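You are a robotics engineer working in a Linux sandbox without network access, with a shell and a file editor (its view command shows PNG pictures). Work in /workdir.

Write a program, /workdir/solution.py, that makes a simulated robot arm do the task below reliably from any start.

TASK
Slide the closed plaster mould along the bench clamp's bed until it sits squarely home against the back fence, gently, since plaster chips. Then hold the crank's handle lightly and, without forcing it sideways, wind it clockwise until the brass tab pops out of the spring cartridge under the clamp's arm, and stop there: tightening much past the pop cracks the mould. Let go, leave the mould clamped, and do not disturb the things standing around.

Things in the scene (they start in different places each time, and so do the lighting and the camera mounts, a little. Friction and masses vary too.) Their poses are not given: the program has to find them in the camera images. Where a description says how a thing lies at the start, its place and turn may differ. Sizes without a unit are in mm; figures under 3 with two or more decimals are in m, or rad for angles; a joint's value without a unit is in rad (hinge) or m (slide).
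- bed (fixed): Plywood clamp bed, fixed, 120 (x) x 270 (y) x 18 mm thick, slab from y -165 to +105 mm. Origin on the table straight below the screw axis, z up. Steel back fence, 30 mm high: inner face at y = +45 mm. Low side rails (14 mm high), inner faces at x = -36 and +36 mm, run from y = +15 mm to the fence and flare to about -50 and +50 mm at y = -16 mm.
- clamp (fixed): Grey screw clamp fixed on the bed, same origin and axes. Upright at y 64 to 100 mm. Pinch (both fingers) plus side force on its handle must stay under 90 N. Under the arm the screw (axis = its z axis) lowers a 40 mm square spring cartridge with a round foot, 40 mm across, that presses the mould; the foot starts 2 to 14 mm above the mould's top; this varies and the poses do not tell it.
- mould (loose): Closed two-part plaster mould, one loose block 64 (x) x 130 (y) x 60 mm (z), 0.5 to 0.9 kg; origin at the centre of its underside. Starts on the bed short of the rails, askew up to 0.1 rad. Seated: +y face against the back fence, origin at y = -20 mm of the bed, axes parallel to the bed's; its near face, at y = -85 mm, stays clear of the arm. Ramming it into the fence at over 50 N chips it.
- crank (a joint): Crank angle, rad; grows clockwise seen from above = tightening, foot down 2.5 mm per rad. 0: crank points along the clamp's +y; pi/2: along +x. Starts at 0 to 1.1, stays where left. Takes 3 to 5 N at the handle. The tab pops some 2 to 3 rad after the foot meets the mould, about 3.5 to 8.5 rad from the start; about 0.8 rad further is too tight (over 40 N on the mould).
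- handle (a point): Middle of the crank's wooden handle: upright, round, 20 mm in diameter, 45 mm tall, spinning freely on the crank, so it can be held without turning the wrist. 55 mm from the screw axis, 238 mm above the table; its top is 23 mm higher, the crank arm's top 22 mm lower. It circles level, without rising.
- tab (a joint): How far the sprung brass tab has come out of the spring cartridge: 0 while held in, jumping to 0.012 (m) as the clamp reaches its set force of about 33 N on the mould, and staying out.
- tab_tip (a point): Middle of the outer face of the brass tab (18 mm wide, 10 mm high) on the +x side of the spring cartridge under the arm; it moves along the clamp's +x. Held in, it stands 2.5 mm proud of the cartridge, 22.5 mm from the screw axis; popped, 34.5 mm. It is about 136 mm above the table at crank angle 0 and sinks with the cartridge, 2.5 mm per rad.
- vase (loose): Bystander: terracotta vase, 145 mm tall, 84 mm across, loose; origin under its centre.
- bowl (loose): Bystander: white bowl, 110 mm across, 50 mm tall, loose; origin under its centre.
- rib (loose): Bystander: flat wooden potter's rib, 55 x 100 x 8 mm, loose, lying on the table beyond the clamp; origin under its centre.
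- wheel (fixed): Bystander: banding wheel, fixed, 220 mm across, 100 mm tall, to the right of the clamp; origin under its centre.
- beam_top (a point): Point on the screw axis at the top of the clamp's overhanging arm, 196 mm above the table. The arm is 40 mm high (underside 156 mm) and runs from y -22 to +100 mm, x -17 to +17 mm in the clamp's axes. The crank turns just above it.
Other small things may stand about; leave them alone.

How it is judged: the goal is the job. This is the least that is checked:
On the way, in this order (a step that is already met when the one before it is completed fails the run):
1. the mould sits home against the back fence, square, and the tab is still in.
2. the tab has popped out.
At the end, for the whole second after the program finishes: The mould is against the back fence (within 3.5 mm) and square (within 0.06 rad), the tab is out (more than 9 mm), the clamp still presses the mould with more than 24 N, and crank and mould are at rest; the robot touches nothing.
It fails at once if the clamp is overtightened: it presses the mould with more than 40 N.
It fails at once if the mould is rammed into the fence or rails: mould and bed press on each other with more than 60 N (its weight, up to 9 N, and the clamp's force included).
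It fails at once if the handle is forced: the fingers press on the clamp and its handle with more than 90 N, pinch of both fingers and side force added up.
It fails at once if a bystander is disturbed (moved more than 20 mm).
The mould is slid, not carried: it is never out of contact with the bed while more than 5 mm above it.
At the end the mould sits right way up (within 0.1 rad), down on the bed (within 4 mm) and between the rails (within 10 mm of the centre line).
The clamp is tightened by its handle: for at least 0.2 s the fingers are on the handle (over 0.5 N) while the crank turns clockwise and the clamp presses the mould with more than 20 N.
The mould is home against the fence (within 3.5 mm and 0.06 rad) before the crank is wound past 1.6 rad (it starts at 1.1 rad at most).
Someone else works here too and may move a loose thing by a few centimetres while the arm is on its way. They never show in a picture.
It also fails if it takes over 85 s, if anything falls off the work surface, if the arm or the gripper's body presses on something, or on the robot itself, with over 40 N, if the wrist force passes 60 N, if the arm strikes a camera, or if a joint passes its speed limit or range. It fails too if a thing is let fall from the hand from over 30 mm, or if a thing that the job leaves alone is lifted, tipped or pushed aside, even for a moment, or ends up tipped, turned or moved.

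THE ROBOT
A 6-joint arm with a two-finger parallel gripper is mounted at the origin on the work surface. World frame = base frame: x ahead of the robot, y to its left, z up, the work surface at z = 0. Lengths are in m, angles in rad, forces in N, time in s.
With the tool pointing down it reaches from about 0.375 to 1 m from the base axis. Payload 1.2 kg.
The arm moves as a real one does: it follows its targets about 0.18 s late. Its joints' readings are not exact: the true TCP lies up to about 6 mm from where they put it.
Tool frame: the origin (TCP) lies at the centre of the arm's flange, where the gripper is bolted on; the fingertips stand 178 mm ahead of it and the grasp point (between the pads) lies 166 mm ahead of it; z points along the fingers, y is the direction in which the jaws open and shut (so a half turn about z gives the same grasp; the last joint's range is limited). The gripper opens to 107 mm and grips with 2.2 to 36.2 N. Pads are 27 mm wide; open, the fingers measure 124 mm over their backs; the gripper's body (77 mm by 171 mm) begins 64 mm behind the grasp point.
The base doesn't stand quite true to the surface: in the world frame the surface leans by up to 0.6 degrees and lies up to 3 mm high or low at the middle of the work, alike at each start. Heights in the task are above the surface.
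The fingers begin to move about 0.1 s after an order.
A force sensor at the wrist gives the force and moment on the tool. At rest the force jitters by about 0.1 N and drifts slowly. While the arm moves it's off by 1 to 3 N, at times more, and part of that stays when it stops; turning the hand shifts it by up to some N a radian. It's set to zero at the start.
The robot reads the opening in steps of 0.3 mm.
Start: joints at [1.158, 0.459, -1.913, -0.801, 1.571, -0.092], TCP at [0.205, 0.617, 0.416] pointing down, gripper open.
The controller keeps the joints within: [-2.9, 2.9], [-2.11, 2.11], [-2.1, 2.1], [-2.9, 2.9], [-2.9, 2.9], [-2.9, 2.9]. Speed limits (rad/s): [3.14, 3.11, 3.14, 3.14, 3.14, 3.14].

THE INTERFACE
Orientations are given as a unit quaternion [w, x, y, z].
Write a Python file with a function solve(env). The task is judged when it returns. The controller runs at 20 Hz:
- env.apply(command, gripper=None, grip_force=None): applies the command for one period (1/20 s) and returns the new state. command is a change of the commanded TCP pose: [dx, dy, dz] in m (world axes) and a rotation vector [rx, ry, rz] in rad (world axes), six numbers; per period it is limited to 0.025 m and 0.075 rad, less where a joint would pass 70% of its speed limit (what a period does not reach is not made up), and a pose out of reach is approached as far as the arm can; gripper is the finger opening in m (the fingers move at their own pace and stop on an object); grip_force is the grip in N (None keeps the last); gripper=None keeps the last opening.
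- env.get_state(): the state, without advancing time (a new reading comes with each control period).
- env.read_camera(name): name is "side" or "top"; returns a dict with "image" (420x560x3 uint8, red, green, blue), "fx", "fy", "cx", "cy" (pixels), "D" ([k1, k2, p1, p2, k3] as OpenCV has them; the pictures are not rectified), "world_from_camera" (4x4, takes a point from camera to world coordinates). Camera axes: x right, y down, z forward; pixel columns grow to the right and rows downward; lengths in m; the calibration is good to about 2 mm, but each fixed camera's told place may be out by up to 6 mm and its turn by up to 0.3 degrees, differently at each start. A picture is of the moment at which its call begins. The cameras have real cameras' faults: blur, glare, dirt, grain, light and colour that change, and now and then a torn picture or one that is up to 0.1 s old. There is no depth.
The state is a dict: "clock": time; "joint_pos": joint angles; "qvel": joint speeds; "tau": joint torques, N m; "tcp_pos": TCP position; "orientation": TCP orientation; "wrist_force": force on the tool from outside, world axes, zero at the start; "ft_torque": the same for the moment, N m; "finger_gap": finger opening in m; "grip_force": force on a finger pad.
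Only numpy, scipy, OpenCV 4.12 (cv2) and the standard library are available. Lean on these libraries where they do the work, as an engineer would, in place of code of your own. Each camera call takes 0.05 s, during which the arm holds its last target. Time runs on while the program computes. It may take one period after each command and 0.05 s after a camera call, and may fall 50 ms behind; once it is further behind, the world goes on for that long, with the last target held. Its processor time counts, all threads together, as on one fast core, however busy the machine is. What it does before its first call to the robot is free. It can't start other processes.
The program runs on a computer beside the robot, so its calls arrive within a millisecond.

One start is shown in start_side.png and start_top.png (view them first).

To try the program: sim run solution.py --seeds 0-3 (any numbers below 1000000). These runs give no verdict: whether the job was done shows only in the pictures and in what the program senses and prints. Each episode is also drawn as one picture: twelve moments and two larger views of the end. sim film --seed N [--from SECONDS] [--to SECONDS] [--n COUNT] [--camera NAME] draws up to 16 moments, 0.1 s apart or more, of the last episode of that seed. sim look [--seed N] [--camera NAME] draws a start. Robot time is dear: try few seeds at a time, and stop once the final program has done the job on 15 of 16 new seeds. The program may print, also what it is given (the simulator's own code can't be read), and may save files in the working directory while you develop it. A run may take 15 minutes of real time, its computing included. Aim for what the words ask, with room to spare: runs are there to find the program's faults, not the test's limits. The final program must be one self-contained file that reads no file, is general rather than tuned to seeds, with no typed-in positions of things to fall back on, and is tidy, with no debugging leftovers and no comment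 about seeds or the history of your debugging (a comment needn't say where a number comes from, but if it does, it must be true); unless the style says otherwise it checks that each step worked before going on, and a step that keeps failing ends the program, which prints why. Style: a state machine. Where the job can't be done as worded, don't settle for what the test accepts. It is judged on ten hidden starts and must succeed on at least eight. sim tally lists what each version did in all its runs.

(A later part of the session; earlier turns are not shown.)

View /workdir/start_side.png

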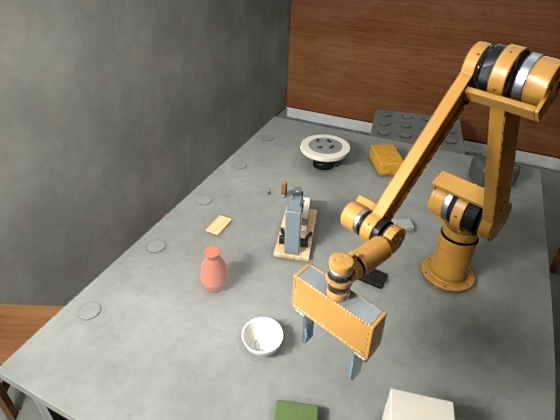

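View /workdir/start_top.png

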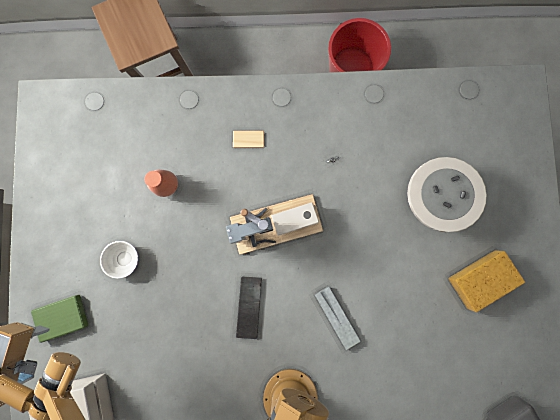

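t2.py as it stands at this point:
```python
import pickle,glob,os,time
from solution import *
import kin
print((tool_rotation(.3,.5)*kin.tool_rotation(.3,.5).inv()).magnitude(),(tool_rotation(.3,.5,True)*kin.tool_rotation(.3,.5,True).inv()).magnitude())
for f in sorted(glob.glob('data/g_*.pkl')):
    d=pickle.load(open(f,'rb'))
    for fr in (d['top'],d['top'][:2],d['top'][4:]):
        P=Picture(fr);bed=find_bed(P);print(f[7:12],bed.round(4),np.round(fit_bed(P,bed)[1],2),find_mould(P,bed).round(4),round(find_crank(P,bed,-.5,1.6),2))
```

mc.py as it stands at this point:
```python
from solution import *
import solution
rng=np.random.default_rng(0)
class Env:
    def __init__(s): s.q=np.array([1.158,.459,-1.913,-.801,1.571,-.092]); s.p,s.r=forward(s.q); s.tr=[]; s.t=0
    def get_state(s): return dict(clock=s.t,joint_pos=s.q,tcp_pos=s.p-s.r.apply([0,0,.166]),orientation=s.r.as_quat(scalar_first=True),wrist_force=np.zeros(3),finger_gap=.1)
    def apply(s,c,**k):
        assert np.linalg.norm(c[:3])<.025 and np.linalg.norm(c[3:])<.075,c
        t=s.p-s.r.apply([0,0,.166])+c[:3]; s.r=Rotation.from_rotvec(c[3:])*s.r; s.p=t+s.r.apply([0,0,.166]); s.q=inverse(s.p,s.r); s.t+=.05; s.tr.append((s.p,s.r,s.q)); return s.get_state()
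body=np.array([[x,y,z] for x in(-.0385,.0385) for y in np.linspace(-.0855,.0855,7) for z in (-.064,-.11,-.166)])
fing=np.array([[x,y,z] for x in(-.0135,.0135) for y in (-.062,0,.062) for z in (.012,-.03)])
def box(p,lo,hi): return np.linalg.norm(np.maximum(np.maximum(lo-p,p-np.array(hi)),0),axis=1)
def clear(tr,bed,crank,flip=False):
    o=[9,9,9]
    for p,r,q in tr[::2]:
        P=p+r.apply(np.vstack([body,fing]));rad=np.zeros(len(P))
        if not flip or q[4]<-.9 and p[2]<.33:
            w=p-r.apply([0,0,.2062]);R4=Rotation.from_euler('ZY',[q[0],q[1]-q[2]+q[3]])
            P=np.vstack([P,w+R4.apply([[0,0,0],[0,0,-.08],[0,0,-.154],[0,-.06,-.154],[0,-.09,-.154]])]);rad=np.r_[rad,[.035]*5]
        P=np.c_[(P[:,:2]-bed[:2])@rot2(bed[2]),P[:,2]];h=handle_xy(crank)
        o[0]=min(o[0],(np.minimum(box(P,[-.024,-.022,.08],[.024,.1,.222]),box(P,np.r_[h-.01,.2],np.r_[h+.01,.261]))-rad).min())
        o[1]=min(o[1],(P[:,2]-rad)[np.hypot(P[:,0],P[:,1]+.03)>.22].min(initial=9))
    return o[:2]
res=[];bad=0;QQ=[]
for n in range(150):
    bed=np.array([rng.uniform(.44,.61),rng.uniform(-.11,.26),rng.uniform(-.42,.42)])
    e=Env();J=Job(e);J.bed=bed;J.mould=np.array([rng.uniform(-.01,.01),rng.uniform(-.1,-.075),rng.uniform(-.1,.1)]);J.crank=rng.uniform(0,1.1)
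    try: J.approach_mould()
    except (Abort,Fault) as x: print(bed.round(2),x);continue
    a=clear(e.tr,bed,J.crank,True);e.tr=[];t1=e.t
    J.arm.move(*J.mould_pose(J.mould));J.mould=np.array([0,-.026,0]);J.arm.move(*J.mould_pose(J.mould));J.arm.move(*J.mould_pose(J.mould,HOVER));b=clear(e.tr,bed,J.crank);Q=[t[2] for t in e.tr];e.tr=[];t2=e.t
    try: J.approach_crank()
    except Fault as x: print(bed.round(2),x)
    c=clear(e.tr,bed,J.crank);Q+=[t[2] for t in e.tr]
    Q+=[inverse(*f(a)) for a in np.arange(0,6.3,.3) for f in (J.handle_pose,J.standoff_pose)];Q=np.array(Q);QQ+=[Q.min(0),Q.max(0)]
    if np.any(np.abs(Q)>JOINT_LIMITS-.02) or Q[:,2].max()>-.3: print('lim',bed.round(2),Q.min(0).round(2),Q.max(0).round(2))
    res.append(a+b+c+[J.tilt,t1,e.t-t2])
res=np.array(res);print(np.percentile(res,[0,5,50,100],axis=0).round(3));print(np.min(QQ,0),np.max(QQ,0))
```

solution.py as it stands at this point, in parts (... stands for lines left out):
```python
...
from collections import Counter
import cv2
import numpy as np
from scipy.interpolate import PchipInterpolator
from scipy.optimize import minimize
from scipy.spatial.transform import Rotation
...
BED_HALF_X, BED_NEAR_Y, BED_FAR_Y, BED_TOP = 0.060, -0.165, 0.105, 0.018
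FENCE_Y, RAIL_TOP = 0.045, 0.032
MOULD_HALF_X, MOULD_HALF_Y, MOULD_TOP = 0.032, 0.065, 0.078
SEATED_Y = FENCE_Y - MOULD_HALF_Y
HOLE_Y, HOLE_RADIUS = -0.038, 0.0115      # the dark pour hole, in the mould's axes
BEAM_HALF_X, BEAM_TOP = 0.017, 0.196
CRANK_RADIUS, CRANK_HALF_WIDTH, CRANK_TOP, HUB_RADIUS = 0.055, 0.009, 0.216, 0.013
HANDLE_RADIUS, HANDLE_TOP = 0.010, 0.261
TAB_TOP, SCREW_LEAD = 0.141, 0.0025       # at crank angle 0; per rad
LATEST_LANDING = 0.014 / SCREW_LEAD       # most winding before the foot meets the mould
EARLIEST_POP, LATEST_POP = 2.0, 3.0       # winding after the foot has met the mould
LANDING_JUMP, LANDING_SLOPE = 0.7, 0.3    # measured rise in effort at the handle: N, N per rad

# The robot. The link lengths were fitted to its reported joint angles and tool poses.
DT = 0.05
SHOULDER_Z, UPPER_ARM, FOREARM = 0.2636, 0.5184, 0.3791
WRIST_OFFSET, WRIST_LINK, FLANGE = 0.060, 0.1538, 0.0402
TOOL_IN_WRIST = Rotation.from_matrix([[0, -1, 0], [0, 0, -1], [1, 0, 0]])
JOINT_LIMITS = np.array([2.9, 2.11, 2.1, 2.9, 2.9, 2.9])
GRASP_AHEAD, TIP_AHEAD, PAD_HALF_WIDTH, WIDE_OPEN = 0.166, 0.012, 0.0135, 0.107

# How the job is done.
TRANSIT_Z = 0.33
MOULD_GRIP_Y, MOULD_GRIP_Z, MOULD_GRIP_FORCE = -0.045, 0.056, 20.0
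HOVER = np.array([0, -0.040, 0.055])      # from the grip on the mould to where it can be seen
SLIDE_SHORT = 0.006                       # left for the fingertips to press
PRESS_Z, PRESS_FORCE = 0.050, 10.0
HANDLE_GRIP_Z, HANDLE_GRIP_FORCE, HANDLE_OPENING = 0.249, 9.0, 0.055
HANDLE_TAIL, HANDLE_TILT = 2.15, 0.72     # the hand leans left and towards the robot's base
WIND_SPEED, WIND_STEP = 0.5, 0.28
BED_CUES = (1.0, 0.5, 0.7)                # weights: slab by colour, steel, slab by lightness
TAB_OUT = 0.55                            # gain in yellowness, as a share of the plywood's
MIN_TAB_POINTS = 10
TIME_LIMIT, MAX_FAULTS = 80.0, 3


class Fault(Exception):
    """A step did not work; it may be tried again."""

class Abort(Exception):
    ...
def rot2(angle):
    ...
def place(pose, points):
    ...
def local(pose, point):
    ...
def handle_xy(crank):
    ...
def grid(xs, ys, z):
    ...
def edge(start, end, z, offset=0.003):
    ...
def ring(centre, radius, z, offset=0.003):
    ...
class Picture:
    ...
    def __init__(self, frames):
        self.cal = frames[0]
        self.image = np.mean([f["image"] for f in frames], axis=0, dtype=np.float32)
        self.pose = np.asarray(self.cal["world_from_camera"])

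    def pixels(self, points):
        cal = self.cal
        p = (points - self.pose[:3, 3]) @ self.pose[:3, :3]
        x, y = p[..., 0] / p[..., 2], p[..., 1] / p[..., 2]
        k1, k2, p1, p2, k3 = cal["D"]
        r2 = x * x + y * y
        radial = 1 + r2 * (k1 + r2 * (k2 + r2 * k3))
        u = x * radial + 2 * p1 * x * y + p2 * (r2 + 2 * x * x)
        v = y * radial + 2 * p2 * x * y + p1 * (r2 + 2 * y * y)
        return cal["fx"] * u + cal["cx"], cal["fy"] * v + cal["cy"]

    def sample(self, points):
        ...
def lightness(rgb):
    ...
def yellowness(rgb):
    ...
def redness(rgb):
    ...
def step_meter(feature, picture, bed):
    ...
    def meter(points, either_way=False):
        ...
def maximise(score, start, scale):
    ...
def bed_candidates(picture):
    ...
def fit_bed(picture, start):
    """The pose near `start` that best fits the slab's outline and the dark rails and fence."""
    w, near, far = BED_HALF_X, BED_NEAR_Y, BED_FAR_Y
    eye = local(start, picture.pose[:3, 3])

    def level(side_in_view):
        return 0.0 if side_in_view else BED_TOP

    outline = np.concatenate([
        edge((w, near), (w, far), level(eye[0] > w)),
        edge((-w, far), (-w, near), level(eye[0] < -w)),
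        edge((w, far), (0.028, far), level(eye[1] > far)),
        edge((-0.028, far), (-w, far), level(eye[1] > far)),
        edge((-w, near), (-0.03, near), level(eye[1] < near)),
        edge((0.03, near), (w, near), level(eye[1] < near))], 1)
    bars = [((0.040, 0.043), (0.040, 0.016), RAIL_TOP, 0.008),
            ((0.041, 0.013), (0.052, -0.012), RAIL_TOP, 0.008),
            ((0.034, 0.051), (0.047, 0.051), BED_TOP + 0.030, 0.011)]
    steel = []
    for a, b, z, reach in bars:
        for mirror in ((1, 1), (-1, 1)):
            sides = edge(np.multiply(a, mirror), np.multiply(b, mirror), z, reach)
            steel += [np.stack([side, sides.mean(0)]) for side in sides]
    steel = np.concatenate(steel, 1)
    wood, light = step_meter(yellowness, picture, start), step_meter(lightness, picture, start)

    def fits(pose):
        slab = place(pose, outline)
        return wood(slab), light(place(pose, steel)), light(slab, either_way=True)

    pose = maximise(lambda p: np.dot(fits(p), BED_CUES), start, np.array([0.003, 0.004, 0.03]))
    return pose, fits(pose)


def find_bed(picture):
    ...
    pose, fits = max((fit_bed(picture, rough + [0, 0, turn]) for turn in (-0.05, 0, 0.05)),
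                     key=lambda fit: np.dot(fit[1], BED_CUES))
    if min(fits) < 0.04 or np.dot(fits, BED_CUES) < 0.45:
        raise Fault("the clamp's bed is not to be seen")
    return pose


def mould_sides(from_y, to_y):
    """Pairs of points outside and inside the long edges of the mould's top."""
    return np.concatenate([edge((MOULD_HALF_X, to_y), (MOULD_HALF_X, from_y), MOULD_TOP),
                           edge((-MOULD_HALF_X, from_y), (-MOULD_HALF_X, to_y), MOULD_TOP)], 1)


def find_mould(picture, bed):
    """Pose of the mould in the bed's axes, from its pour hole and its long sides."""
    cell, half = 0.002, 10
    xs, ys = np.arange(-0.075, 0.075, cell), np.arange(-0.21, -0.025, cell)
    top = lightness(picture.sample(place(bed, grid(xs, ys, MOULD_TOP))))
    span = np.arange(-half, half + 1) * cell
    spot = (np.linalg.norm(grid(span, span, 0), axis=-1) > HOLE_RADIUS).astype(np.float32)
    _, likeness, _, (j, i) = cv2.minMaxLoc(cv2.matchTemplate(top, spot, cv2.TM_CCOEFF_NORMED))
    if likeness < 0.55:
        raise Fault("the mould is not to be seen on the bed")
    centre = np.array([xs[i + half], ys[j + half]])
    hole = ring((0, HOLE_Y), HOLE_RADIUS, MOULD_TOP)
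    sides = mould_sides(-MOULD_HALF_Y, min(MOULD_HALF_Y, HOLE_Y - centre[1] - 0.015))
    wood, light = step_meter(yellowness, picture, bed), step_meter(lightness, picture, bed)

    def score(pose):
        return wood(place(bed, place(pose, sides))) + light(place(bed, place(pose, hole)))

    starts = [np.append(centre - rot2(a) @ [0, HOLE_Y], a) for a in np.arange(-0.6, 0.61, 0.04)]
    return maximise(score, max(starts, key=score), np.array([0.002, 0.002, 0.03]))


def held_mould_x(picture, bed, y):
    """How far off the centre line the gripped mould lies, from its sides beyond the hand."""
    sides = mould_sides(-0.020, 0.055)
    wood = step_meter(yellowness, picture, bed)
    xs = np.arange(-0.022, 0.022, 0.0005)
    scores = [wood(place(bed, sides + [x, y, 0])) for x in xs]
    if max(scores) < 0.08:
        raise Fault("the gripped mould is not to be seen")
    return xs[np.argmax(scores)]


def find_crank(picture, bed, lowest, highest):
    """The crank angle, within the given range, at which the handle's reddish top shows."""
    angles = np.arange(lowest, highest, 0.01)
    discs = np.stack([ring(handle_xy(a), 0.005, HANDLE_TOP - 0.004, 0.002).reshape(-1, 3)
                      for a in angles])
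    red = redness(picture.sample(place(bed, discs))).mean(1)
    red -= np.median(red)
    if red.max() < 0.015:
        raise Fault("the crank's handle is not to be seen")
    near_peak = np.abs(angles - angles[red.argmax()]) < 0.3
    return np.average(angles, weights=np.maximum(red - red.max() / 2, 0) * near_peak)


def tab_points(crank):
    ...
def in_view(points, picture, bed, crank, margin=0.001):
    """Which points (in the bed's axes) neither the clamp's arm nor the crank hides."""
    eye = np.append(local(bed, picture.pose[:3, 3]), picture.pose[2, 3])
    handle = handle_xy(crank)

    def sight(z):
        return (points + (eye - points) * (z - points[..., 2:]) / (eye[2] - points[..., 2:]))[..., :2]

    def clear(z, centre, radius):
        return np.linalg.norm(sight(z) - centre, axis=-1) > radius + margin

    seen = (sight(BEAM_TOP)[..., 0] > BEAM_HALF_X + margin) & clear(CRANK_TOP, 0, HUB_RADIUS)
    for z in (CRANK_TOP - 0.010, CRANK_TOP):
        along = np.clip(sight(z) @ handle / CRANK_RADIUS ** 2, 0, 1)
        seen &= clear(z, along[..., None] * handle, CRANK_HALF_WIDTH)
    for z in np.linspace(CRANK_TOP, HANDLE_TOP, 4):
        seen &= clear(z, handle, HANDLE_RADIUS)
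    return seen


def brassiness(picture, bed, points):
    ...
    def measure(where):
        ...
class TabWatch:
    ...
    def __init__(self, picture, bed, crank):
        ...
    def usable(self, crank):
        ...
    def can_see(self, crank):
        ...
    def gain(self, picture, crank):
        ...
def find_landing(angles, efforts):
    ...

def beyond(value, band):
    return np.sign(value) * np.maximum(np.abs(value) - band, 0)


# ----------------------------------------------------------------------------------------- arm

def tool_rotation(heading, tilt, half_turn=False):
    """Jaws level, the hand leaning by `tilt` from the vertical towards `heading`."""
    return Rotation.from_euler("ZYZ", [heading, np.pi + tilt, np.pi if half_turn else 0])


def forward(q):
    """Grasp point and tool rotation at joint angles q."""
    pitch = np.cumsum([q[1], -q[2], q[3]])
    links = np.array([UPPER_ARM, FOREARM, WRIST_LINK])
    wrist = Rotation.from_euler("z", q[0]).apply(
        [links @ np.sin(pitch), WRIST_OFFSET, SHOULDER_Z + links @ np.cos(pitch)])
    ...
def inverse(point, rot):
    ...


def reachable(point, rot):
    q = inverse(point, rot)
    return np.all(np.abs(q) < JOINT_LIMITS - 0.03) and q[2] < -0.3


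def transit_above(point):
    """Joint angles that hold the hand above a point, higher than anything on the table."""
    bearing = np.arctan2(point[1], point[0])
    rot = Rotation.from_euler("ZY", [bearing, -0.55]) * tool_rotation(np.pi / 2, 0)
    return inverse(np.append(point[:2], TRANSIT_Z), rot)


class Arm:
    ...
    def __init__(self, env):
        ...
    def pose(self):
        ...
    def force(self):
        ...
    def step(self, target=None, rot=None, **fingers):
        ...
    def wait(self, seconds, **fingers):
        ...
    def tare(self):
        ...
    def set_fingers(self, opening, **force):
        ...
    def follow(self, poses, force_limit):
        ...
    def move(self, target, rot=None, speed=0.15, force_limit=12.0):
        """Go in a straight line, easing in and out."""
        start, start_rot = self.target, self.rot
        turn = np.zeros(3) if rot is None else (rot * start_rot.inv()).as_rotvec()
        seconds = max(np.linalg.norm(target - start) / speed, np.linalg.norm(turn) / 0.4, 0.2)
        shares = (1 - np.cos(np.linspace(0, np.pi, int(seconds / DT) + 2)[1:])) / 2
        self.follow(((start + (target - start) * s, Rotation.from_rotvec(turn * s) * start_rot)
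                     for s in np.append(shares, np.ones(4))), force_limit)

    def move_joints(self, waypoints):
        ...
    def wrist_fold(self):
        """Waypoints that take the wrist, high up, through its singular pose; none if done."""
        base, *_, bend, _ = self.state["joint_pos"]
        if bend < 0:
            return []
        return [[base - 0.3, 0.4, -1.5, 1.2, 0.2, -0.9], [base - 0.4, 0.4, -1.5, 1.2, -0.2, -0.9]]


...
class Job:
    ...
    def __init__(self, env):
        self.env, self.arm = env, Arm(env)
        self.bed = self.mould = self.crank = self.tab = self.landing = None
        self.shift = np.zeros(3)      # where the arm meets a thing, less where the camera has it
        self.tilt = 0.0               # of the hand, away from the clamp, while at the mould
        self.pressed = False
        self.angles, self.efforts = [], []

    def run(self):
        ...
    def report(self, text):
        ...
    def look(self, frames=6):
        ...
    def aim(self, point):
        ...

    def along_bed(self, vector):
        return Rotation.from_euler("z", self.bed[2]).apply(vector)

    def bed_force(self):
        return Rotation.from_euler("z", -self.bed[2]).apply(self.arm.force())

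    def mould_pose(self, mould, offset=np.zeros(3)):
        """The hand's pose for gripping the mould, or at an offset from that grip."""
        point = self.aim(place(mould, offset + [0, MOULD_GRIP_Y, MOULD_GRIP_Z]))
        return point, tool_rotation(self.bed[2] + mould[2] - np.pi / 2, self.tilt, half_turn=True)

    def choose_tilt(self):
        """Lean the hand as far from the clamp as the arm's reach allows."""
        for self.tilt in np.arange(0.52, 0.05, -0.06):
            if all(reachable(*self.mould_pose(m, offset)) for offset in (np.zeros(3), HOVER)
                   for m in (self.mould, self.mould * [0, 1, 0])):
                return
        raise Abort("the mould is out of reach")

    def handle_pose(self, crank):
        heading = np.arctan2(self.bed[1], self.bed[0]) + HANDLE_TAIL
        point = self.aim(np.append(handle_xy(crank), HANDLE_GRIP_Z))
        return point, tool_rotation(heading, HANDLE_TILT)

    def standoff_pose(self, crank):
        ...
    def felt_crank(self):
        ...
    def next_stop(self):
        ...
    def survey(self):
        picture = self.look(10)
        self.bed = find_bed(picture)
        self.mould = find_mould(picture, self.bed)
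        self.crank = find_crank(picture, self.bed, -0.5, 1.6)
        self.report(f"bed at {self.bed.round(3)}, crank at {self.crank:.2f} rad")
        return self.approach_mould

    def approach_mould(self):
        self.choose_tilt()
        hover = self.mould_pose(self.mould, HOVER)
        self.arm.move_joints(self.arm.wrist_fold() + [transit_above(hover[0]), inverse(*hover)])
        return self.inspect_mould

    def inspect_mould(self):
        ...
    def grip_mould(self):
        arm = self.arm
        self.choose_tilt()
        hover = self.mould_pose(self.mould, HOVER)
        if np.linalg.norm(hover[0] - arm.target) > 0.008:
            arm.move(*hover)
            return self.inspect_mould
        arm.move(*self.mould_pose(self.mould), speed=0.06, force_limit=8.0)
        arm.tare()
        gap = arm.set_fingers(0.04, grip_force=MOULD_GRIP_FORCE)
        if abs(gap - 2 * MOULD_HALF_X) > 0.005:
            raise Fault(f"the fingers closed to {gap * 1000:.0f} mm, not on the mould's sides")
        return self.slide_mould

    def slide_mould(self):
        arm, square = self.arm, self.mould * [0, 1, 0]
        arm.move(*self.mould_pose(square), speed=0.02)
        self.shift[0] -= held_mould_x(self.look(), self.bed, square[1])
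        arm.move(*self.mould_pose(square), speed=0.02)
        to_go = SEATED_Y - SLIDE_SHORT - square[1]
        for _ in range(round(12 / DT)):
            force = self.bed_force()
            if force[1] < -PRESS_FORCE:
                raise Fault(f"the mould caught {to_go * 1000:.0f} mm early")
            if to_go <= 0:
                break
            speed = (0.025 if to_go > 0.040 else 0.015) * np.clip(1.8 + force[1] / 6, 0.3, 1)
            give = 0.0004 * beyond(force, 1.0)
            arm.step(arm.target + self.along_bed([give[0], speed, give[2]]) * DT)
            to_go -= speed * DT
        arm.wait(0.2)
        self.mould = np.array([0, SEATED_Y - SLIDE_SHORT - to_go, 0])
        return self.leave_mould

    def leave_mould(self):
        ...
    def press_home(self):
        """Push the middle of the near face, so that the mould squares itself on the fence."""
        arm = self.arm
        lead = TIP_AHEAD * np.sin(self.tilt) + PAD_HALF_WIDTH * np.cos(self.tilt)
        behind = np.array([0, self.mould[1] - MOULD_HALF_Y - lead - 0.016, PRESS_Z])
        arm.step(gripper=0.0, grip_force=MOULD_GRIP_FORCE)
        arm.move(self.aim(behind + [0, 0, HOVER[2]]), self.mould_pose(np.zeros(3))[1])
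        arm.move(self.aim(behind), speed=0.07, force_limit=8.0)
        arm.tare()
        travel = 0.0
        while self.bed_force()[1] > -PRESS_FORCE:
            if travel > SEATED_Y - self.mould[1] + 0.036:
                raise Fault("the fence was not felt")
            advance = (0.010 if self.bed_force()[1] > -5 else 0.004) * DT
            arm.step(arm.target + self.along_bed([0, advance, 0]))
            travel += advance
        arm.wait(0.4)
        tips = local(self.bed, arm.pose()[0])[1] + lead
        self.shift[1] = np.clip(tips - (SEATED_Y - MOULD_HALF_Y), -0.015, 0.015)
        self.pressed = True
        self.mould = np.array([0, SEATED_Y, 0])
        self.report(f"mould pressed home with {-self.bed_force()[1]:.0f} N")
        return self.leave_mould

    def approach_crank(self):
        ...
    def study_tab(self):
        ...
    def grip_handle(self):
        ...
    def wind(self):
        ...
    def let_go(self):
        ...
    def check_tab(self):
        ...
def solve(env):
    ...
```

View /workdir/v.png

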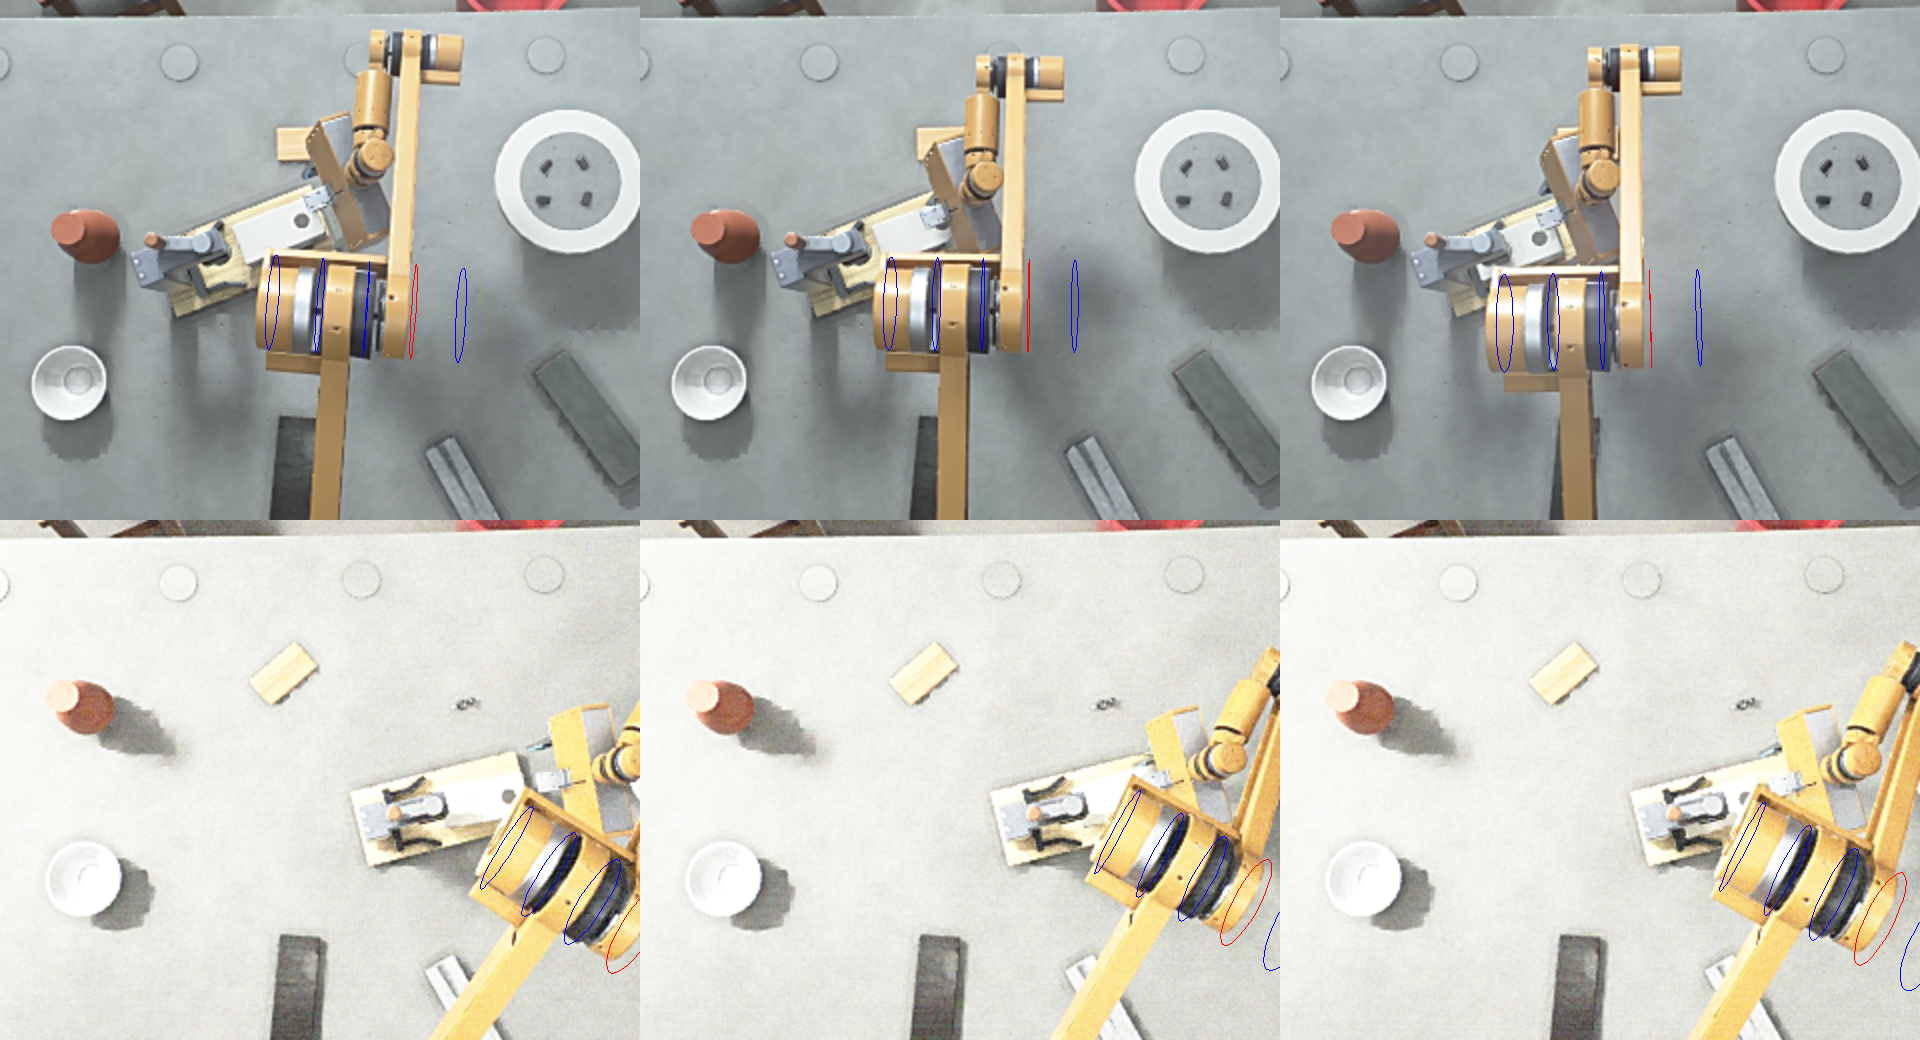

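```bash
cd /workdir; cat > gb.py <<'E'
import pickle,sys,itertools
from solution import *
T=[]
def draw(P,s,sc=6):
    im=cv2.resize(P.image[:,:,::-1].astype(np.uint8),None,fx=sc,fy=sc,interpolation=cv2.INTER_CUBIC)
    r=Rotation.from_quat(s['orientation'],scalar_first=True);p=s['tcp_pos']+r.apply([0,0,.166])
    for z,c in ((-.064,(0,0,255)),(-.12,(255,0,0))):
        u,v=P.pixels(p+r.apply([[.0385,.0855,z],[-.0385,.0855,z],[-.0385,-.0855,z],[.0385,-.0855,z]]));cv2.polylines(im,[np.c_[u*sc+2,v*sc+2].astype(np.int32)],True,c)
    u,v=P.pixels(p+r.apply([0,0,-.05]));return cv2.getRectSubPix(im,(600,600),(float(u*sc),float(v*sc)))
for h,n0 in (('05a31',2),('05a31',6),('8cf2f',7)):
    L=pickle.load(open('data/s_%s.pkl'%h,'rb'));S=L['states']
    for n,(k,g) in enumerate(itertools.groupby(L['frames'],key=lambda f:f[1])):
        if n==n0:T.append(draw(Picture([f[2] for f in g]),S[k-1]))
d=pickle.load(open('data/g_8becd.pkl','rb'));T.append(draw(Picture(d['side']),d['state'],4))
L=pickle.load(open('data/r_8becd.pkl','rb'));fs=[f for f in L['frames'] if f[0]=='side']
for f in (fs[12],fs[-1]):T.append(draw(Picture([f[2]]),L['states'][f[1]-1]))
cv2.imwrite('v.png',np.vstack([np.hstack(T[:3]),np.hstack(T[3:])]))
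E
python3 gb.py
```

View /workdir/v.png

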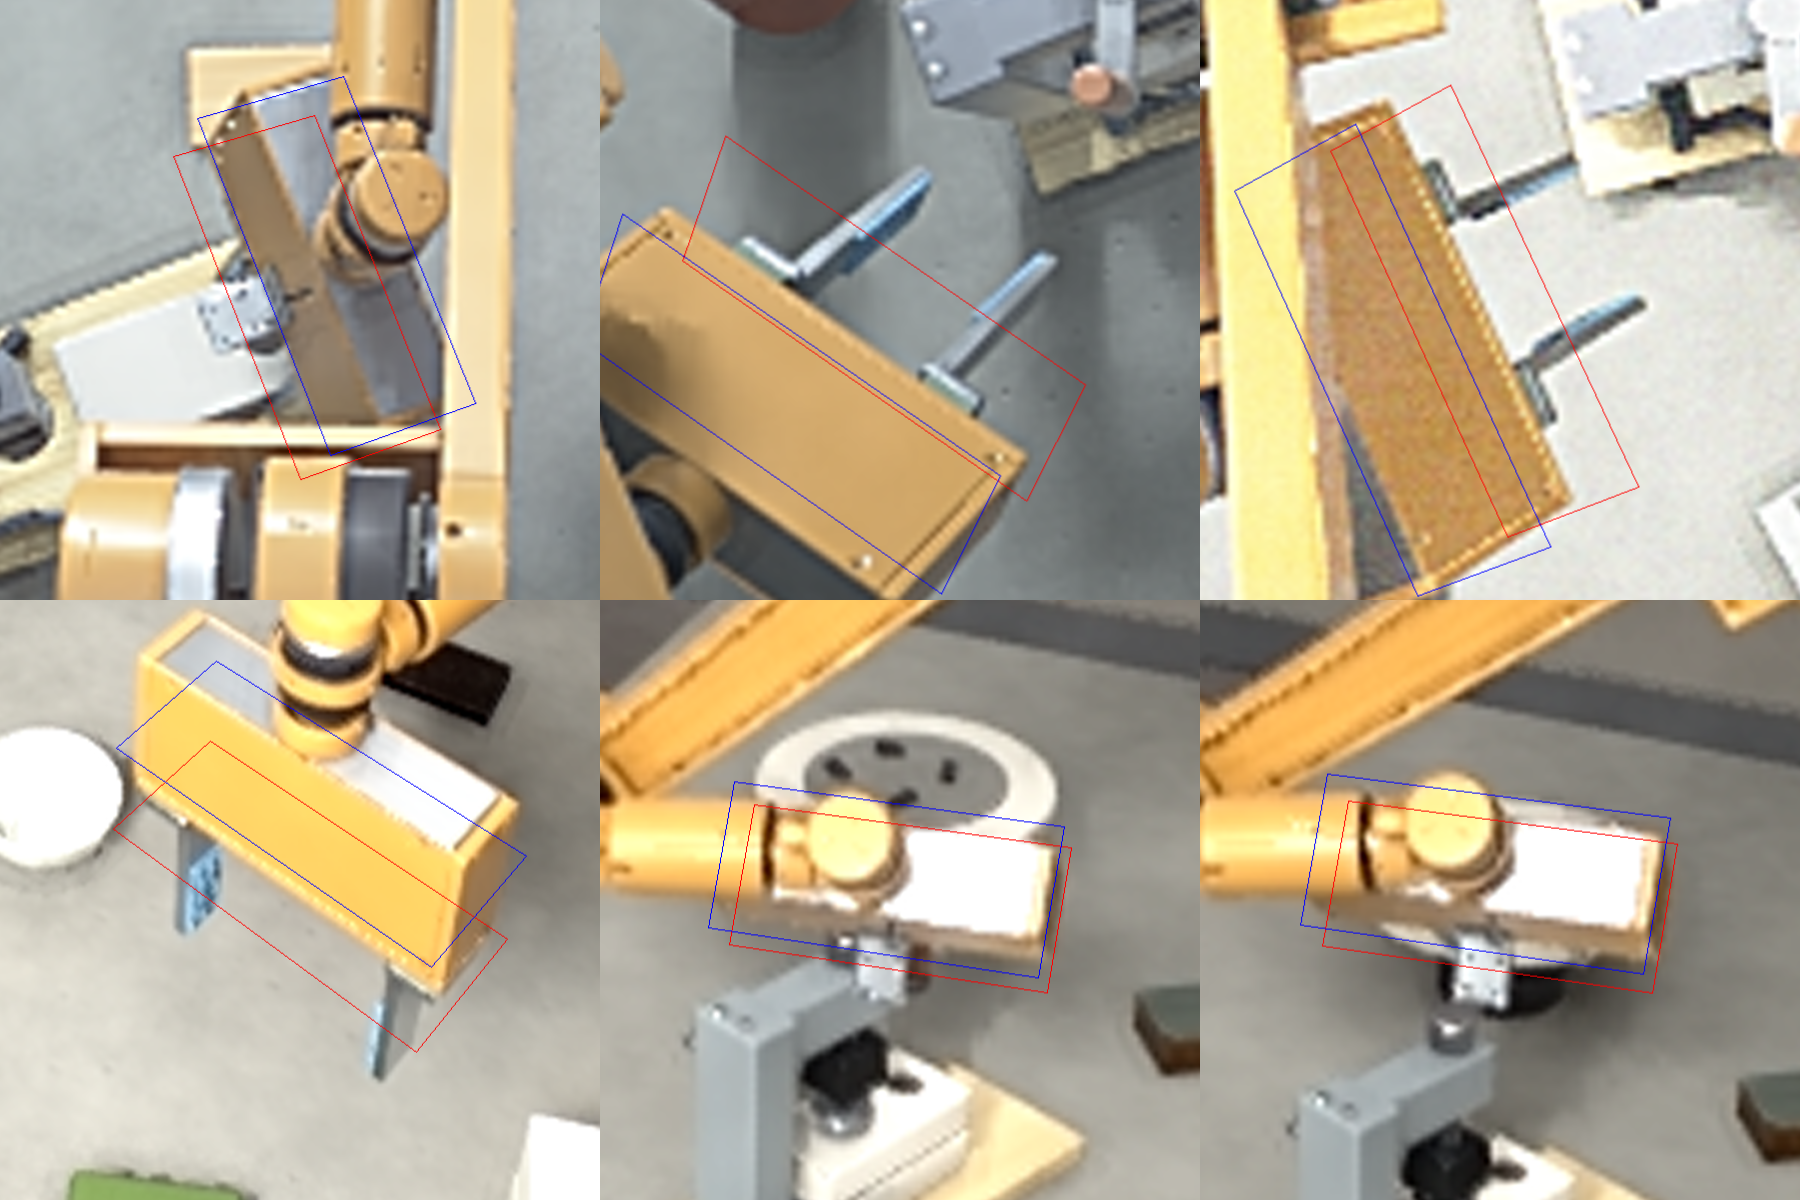

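```bash
cd /workdir; python3 - <<'E'
s=open('solution.py').read()
def rep(a,b,n=1):
    global s
    assert s.count(a)==n,(a,s.count(a)); s=s.replace(a,b)
rep('''def tool_rotation(heading, tilt, half_turn=False):
    """Jaws level, the hand leaning by `tilt` from the vertical towards `heading`."""
    return Rotation.from_euler("ZYZ", [heading, np.pi + tilt, np.pi if half_turn else 0])''','''def tool_rotation(heading, tilt, half_turn=False):
    """Jaws level, the hand leaning by `tilt` from the vertical towards `heading`.

    The bulkier side of the gripper's body faces `heading`, or away from it after a half turn.
    """
    return Rotation.from_euler("ZYZ", [heading, np.pi + tilt, np.pi if half_turn else 0])''')
rep("self.tilt, half_turn=True)","self.tilt)")
rep("tool_rotation(heading, HANDLE_TILT)","tool_rotation(heading, HANDLE_TILT, half_turn=True)")
rep("tool_rotation(np.pi / 2, 0)","tool_rotation(-np.pi / 2, 0)")
rep("0.2, -0.9], [base - 0.4, 0.4, -1.5, 1.2, -0.2, -0.9]]","0.2, 0.7], [base - 0.4, 0.4, -1.5, 1.2, -0.2, 0.7]]")
rep("TOOL_IN_WRIST = ","ELBOW_RADIUS, ELBOW_WIDTH = 0.072, 0.172  # of its housing, with a margin\nTOOL_IN_WRIST = ")
rep('''def transit_above(''','''def elbow_hides(points, eye, q):
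    """Which world points the elbow's housing hides from a camera at `eye`."""
    turn = np.array([0, 0, -q[0]])
    points, eye = place(turn, points), place(turn, eye)
    to_elbow = [UPPER_ARM * np.sin(q[1]), 0, SHOULDER_Z + UPPER_ARM * np.cos(q[1])] - points
    sight = eye - points
    share = (to_elbow * sight)[..., ::2].sum(-1) / (sight[..., ::2] ** 2).sum(-1)
    miss = share[..., None] * sight - to_elbow
    return ((np.linalg.norm(miss[..., ::2], axis=-1) < ELBOW_RADIUS)
            & (miss[..., 1] > 0) & (miss[..., 1] < ELBOW_WIDTH))


def transit_above(''')
a=s.index("def mould_sides");b=s.index("def find_mould")
s=s[:a]+'''def mould_sides(eye_x, from_y, to_y):
    """Pairs of points outside and inside the mould's long sides, as outlined from `eye_x`."""
    w = MOULD_HALF_X
    return np.concatenate([edge((w, to_y), (w, from_y), BED_TOP if eye_x > w else MOULD_TOP),
                           edge((-w, from_y), (-w, to_y), BED_TOP if eye_x < -w else MOULD_TOP)], 1)


'''+s[b:]
rep("    sides = mould_sides(-MOULD_HALF_Y, min(MOULD_HALF_Y, HOLE_Y - centre[1] - 0.015))","    sides = mould_sides(local(bed, picture.eye)[0] - centre[0], -MOULD_HALF_Y,\n                        min(MOULD_HALF_Y, HOLE_Y - centre[1] - 0.015))")
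a=s.index("def held_mould_x");b=s.index("def find_crank")
s=s[:a]+'''def held_mould_x(picture, bed, y, q):
    """How far off the centre line the gripped mould lies; None if too little of it shows."""
    sides = mould_sides(local(bed, picture.eye)[0], -0.025, 0.055) + [0, y, 0]
    hidden = [elbow_hides(place(bed, sides[0] + [x, 0, 0]), picture.eye, q) for x in (-0.015, 0.015)]
    sides = sides[:, ~np.any(hidden, 0)]
    if sides.shape[1] < 8:
        return None
    wood = step_meter(yellowness, picture, bed)
    xs = np.arange(-0.018, 0.018, 0.0005)
    scores = np.array([wood(place(bed, sides + [x, 0, 0])) for x in xs])
    if scores.max() < 0.04:
        return None
    return np.average(xs, weights=np.maximum(scores - 0.7 * scores.max(), 0))


'''+s[b:]
rep('''"world_from_camera"])
''','''"world_from_camera"])
        self.eye = self.pose[:3, 3]
''')
rep("(points - self.pose[:3, 3])","(points - self.eye)")
rep("local(start, picture.pose[:3, 3])","local(start, picture.eye)")
rep("np.append(local(bed, picture.pose[:3, 3]), picture.pose[2, 3])","np.append(local(bed, picture.eye), picture.eye[2])")
rep("        self.shift[0] -= held_mould_x(self.look(), self.bed, square[1])\n        arm.move(*self.mould_pose(square), speed=0.02)\n",
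'''        off_centre = held_mould_x(self.look(), self.bed, square[1], arm.state["joint_pos"])
        if off_centre is None:
            self.report("the gripped mould is hidden: the flared rails will have to centre it")
        else:
            self.shift[0] -= off_centre
            arm.move(*self.mould_pose(square), speed=0.02)
''')
a=s.index("    def mould_pose");b=s.index("    def handle_pose")
s=s[:a]+'''    def mould_pose(self, mould):
        """The hand's pose for gripping the near end of the mould across its width."""
        point = self.aim(place(mould, [0, MOULD_GRIP_Y, MOULD_GRIP_Z]))
        return point, tool_rotation(self.bed[2] + mould[2] - np.pi / 2, self.tilt)

    def hover_pose(self):
        """Behind and above the mould, the hand rolled as far as keeps the elbow out of the view."""
        top = place(self.bed, place(self.mould, grid(np.linspace(-0.045, 0.045, 3),
                                                     np.linspace(-0.08, 0.04, 4), MOULD_TOP)))
        point, rot = self.mould_pose(self.mould)
        poses = [(point + self.along_bed([0, -HOVER_BACK, HOVER_UP + 0.05 * roll]),
                  Rotation.from_rotvec(self.along_bed([0, -roll, 0])) * rot)
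                 for roll in np.arange(0, 0.61, 0.1)]
        poses = [pose for pose in poses if reachable(*pose)]
        if not poses:
            raise Abort("the mould is out of reach")
        return min(poses, key=lambda pose: elbow_hides(top, self.eye, inverse(*pose)).sum())

    def choose_tilt(self):
        """Lean the hand as far from the clamp as the arm's reach allows."""
        for self.tilt in np.arange(0.46, -0.05, -0.05):
            if all(reachable(*self.mould_pose(m)) for m in (self.mould, self.mould * [0, 1, 0])):
                return
        raise Abort("the mould is out of reach")

'''+s[b:]
rep("HOVER = np.array([0, -0.040, 0.055])      #","HOVER_BACK, HOVER_UP = 0.040, 0.055       #")
rep("self.mould_pose(self.mould, HOVER)","self.hover_pose()",4)
rep("HOVER[2]","HOVER_UP")
rep("self.bed = self.mould =","self.eye = self.bed = self.mould =")
rep("        self.bed = find_bed(picture)\n","        self.eye, self.bed = picture.eye, find_bed(picture)\n")
rep("np.linalg.norm(turn) / 0.4","np.linalg.norm(turn) / 0.5")
rep("TAB_OUT = 0.55","TAB_OUT = 0.5 ");rep("MIN_TAB_POINTS = 10","MIN_TAB_POINTS = 8")
rep("        if np.linalg.norm(hover[0] - arm.target) > 0.008:","        if np.linalg.norm((hover[0] - arm.target)[:2]) > 0.008:")
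open('solution.py','w').write(s)
s=open('mc.py').read()
s=s.replace("for x in(-.0385,.0385) for y in np.linspace(-.0855,.0855,7) for z in (-.064,-.11,-.166)])","for x in(-.025,.025) for y in np.linspace(-.0855,.0855,7) for z in (-.064,-.11,-.166)]+[[-.052,y,z] for y in (-.015,.015) for z in (-.064,-.1)])")
s=s.replace("J.bed=bed;","J.bed=bed;J.eye=np.array([.47,0,1.33]);").replace("J.mould_pose(J.mould,HOVER)","J.hover_pose()")
s=s.replace("J.arm.move(*J.mould_pose(J.mould));J.mould","""hv=elbow_hides(place(bed,place(J.mould,ring((0,-.038),.015,.078)[0])),J.eye,e.q).mean();J.arm.move(*J.mould_pose(J.mould));sd=mould_sides(local(bed,J.eye)[0],-.025,.055)+[0,J.mould[1],0];nv=(~np.any([elbow_hides(place(bed,sd[0]+[x,0,0]),J.eye,e.q) for x in (-.015,.015)],0)).sum();J.mould""")
s=s.replace("t2=e.t\n","t2=e.t;hv2=elbow_hides(place(bed,place(J.mould,ring((0,-.038),.015,.078)[0])),J.eye,e.q).mean()\n").replace("e.t-t2]","e.t-t2,hv,hv2,nv]").replace("[0,5,50,100]","[0,5,50,95,100]").replace("range(150)","range(250)")
s="import numpy as np;np.set_printoptions(suppress=True,linewidth=150)\n"+s
open('mc.py','w').write(s)
E
python3 mc.py; python3 -c "
from solution import *
print(tool_rotation(0,0).apply([-1,0,0]))"; python3 t2.py | awk 'NR%3==2'
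```

```text
[[ 0.062  0.129  0.031  0.127  0.042  0.206  0.11   4.7    2.9    0.     0.     0.   ]
 [ 0.074  0.138  0.041  0.134  0.044  0.206  0.36   4.75   2.95   0.     0.     4.   ]
 [ 0.094  0.172  0.042  0.16   0.051  0.247  0.46   5.125  3.     0.     0.    35.   ]
 [ 0.124  0.186  0.043  0.179  0.072  0.268  0.46   5.7    3.25   0.     0.    56.   ]
 [ 0.133  0.221  0.044  0.209  0.072  0.272  0.46   5.85   3.3    0.208  0.292 56.   ]]
[-0.85047337  0.20023893 -2.04055812  1.72735687 -2.33366305  0.35100818] [ 0.92962112  1.3236456  -0.63346238  2.86718214 -0.85522789  2.07892612]
[1.0000000e+00 0.0000000e+00 1.2246468e-16]
05a31 [0.5925 0.2299 0.3581] [0.46 0.19 0.46] [ 0.0001 -0.0939  0.0067] 0.33
4d313 [ 0.5742  0.1053 -0.3312] [0.46 0.61 0.56] [-0.0027 -0.085  -0.0712] 0.44
5415b [ 0.5617  0.0333 -0.1045] [0.51 0.5  0.37] [ 0.0019 -0.0932  0.0723] -0.04
59bdb [ 0.4528  0.1433 -0.3753] [0.16 0.46 0.43] [ 0.0053 -0.0821 -0.0003] 0.72
8becd [ 0.5493 -0.0112 -0.3906] [0.43 0.35 0.53] [ 0.0002 -0.0791 -0.094 ] 0.92
8cf2f [ 0.5391 -0.0868  0.2294] [0.13 0.72 0.46] [-0.0047 -0.0879 -0.1115] -0.0
8f74e [0.4545 0.0916 0.2305] [0.45 0.67 0.53] [-0.0054 -0.0874 -0.0495] 0.2
a390e [0.4588 0.0352 0.0674] [0.51 0.54 0.33] [ 0.0026 -0.0934 -0.0028] 0.45
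a4186 [ 0.5286  0.0579 -0.1747] [0.48 0.59 0.52] [-0.0054 -0.0786 -0.0624] 0.47
b6f69 [ 0.5558 -0.022  -0.2838] [0.47 0.4  0.61] [-0.001  -0.0793 -0.0256] 0.62
bd12b [ 0.557   0.158  -0.3378] [0.48 0.52 0.5 ] [ 0.0044 -0.0858 -0.0029] 0.47
d6b1c [ 0.4645  0.1908 -0.2172] [0.51 0.54 0.47] [ 0.0034 -0.0868 -0.0458] 0.25
```

```bash
cd /workdir; python3 - <<'E'
s=open('solution.py').read()
def rep(a,b,n=1):
    global s
    assert s.count(a)==n,(a,s.count(a)); s=s.replace(a,b)
rep("np.arange(0, 0.61, 0.1)]","np.arange(0, 0.71, 0.1)]")
rep("            to_go -= speed * DT\n","            self.shift[0] += give[0] * DT\n            to_go -= speed * DT\n")
rep("behind = np.array([0, self.mould[1] - MOULD_HALF_Y - lead - 0.016, PRESS_Z])","behind = place(self.mould, [0, -MOULD_HALF_Y - lead - 0.016, PRESS_Z])")
open('solution.py','w').write(s)
E
cat solution.py rec.py > dev.py; sim run dev.py --seeds 20-25 | grep -v drawn
```

```text
seed 20: ran (58.65 s, 0.3 s of it while the program computed)
  peaks (forces smoothed over 0.04 s; joint_speed as a share of its limit): {'wrist_N': 12.5, 'joint_speed': 0.5}
  printed:
    [ 0.0 s] bed at [0.469 0.097 0.022], crank at 0.31 rad   shift [0. 0. 0.]
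    [ 6.0 s] mould at [ 0.0017 -0.0869 -0.0522] on the bed   shift [0. 0. 0.]
    [14.8 s] mould at [ 0.0005 -0.0253 -0.0069] on the bed   shift [-0.1  0.   0. ]
    [21.1 s] mould pressed home with 12 N   shift [-0.1  9.7  0. ]
    [22.8 s] mould at [ 0.0012 -0.0194 -0.0219] on the bed   shift [-0.1  9.7  0. ]
    [41.9 s] the foot met the mould at 5.31 rad   shift [0.1 7.4 0.6]
    [45.1 s] crank at 7.55 rad, 2.23 past the landing: tab 0.01   shift [-1.6  6.2  1.6]
    [50.8 s] crank at 7.83 rad, 2.49 past the landing: tab 0.01   shift [-2.2  6.1  2.1]
    [56.9 s] crank at 8.25 rad, 2.89 past the landing: tab 0.76   shift [-3.9  6.4  2.7]
    [56.9 s] done: the tab is out and the mould is clamped   shift [-3.9  6.4  2.7]
    shift [-3.9  6.4  2.7] tilt 0.46 crank 8.19852148186414
    log 6471e
seed 21: ran (53.82 s, 0.37 s of it while the program computed)
  peaks (forces smoothed over 0.04 s; joint_speed as a share of its limit): {'wrist_N': 13.25, 'joint_speed': 0.49}
  printed:
    [ 0.0 s] bed at [ 0.524  0.107 -0.329], crank at 1.09 rad   shift [0. 0. 0.]
    [ 6.0 s] mould at [ 0.005  -0.0841  0.0338] on the bed   shift [0. 0. 0.]
    [14.7 s] mould at [ 0.0006 -0.0236  0.046 ] on the bed   shift [-3.1  0.   0. ]
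    [19.0 s] mould pressed home with 13 N   shift [-3.1 -5.4  0. ]
    [20.5 s] mould at [ 0.0011 -0.0214  0.0359] on the bed   shift [-3.1 -5.4  0. ]
    [37.5 s] the foot met the mould at 4.88 rad   shift [-4.3 -7.8  0. ]
    [40.8 s] crank at 7.14 rad, 2.27 past the landing: tab -0.00   shift [-4.1 -7.3  0.2]
    [46.3 s] crank at 7.43 rad, 2.54 past the landing: tab 0.03   shift [-4.  -7.3  0.5]
    [52.0 s] crank at 7.71 rad, 2.80 past the landing: tab 1.61   shift [-4.1 -7.3  1. ]
    [52.0 s] done: the tab is out and the mould is clamped   shift [-4.1 -7.3  1. ]
    shift [-4.1 -7.3  1. ] tilt 0.46 crank 7.685855986173115
    log 395a8
seed 22: ran (53.73 s, 0.38 s of it while the program computed)
  peaks (forces smoothed over 0.04 s; joint_speed as a share of its limit): {'wrist_N': 12.27, 'joint_speed': 0.49}
  printed:
    [ 0.0 s] bed at [ 0.456 -0.075  0.12 ], crank at 0.49 rad   shift [0. 0. 0.]
    [ 6.6 s] mould at [-0.0061 -0.0863 -0.0898] on the bed   shift [0. 0. 0.]
    [15.8 s] mould at [ 0.0002 -0.0237  0.0015] on the bed   shift [1.8 0.  0. ]
    [21.3 s] mould pressed home with 12 N   shift [1.8 5.7 0. ]
    [22.7 s] mould at [ 0.0004 -0.0205 -0.0042] on the bed   shift [1.8 5.7 0. ]
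    [39.8 s] the foot met the mould at 4.38 rad   shift [ 3.6  7.4 -0. ]
    [42.5 s] crank at 6.64 rad, 2.21 past the landing: tab -0.01   shift [ 3.6  5.9 -0. ]
    [47.1 s] crank at 6.93 rad, 2.48 past the landing: tab 0.00   shift [3.  5.3 0.1]
    [51.9 s] crank at 7.19 rad, 2.75 past the landing: tab 1.98   shift [2.3 4.8 0.1]
    [51.9 s] done: the tab is out and the mould is clamped   shift [2.3 4.8 0.1]
    shift [2.3 4.8 0.1] tilt 0.46 crank 7.131057481090361
    log f5e20
seed 23: ran (53.01 s, 0.36 s of it while the program computed)
  peaks (forces smoothed over 0.04 s; joint_speed as a share of its limit): {'wrist_N': 13.04, 'joint_speed': 0.5}
  printed:
    [ 0.0 s] bed at [ 0.59   0.129 -0.314], crank at 0.04 rad   shift [0. 0. 0.]
    [ 5.9 s] mould at [ 0.0021 -0.0867 -0.0296] on the bed   shift [0. 0. 0.]
    [14.9 s] mould at [ 0.0004 -0.0246  0.0302] on the bed   shift [-2.1  0.   0. ]
    [20.1 s] mould pressed home with 12 N   shift [-2.1  5.2  0. ]
    [21.5 s] mould at [ 0.0012 -0.0202  0.013 ] on the bed   shift [-2.1  5.2  0. ]
    [38.5 s] the foot met the mould at 3.93 rad   shift [-2.3  6.7  0.3]
    [41.4 s] crank at 6.18 rad, 2.22 past the landing: tab 0.00   shift [-1.4  5.   0.3]
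    [46.2 s] crank at 6.46 rad, 2.49 past the landing: tab -0.01   shift [-1.7  3.8  0.3]
    [51.2 s] crank at 6.73 rad, 2.75 past the landing: tab 1.68   shift [-1.9  3.2  0.4]
    [51.2 s] done: the tab is out and the mould is clamped   shift [-1.9  3.2  0.4]
    shift [-1.9  3.2  0.4] tilt 0.46 crank 6.685739652998947
    log 527d6
seed 24: ran (56.11 s, 0.36 s of it while the program computed)
  peaks (forces smoothed over 0.04 s; joint_speed as a share of its limit): {'wrist_N': 12.08, 'joint_speed': 0.5}
  printed:
    [ 0.0 s] bed at [0.505 0.097 0.006], crank at 1.03 rad   shift [0. 0. 0.]
    [ 5.9 s] mould at [ 0.0026 -0.0809 -0.0141] on the bed   shift [0. 0. 0.]
    [14.6 s] mould at [-0.0016 -0.0246 -0.0193] on the bed   shift [1.7 0.  0. ]
    [19.6 s] mould pressed home with 12 N   shift [ 1.7 -3.9  0. ]
    [21.1 s] mould at [-0.0015 -0.0203 -0.0126] on the bed   shift [ 1.7 -3.9  0. ]
    [39.5 s] the foot met the mould at 5.49 rad   shift [ 2.2 -5.2 -0.1]
    [42.8 s] crank at 7.76 rad, 2.22 past the landing: tab 0.05   shift [ 0.8 -5.8  0.7]
    [48.2 s] crank at 7.93 rad, 2.37 past the landing: tab -0.09   shift [ 0.8 -5.8  0.9]
    [54.3 s] crank at 8.35 rad, 2.77 past the landing: tab 0.72   shift [-0.6 -5.5  1.6]
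    [54.3 s] done: the tab is out and the mould is clamped   shift [-0.6 -5.5  1.6]
    shift [-0.6 -5.5  1.6] tilt 0.46 crank 8.255933386635665
    log 9c7da
seed 25: ran (50.38 s, 0.38 s of it while the program computed)
  peaks (forces smoothed over 0.04 s; joint_speed as a share of its limit): {'wrist_N': 12.58, 'joint_speed': 0.49}
  printed:
    [ 0.0 s] bed at [ 0.416 -0.127 -0.103], crank at 0.39 rad   shift [0. 0. 0.]
    [ 7.0 s] mould at [-0.0051 -0.091   0.0852] on the bed   shift [0. 0. 0.]
    [15.8 s] mould at [ 0.0006 -0.0259 -0.0401] on the bed   shift [2.4 0.  0. ]
    [21.2 s] mould pressed home with 12 N   shift [2.4 4.4 0. ]
    [22.6 s] mould at [ 0.0008 -0.0206 -0.0369] on the bed   shift [2.4 4.4 0. ]
    [36.5 s] the foot met the mould at 2.75 rad   shift [ 1.2  6.5 -0.2]
    [39.4 s] crank at 5.07 rad, 2.27 past the landing: tab 0.01   shift [ 2.8  6.4 -0.6]
    [44.1 s] crank at 5.35 rad, 2.55 past the landing: tab -0.01   shift [ 2.   6.5 -0.8]
    [48.6 s] crank at 5.59 rad, 2.83 past the landing: tab 1.99   shift [ 2.   6.5 -1. ]
    [48.6 s] done: the tab is out and the mould is clamped   shift [ 2.   6.5 -1. ]
    shift [ 2.   6.5 -1. ] tilt 0.46 crank 5.581145969229574
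    log dde5a
6 run
```

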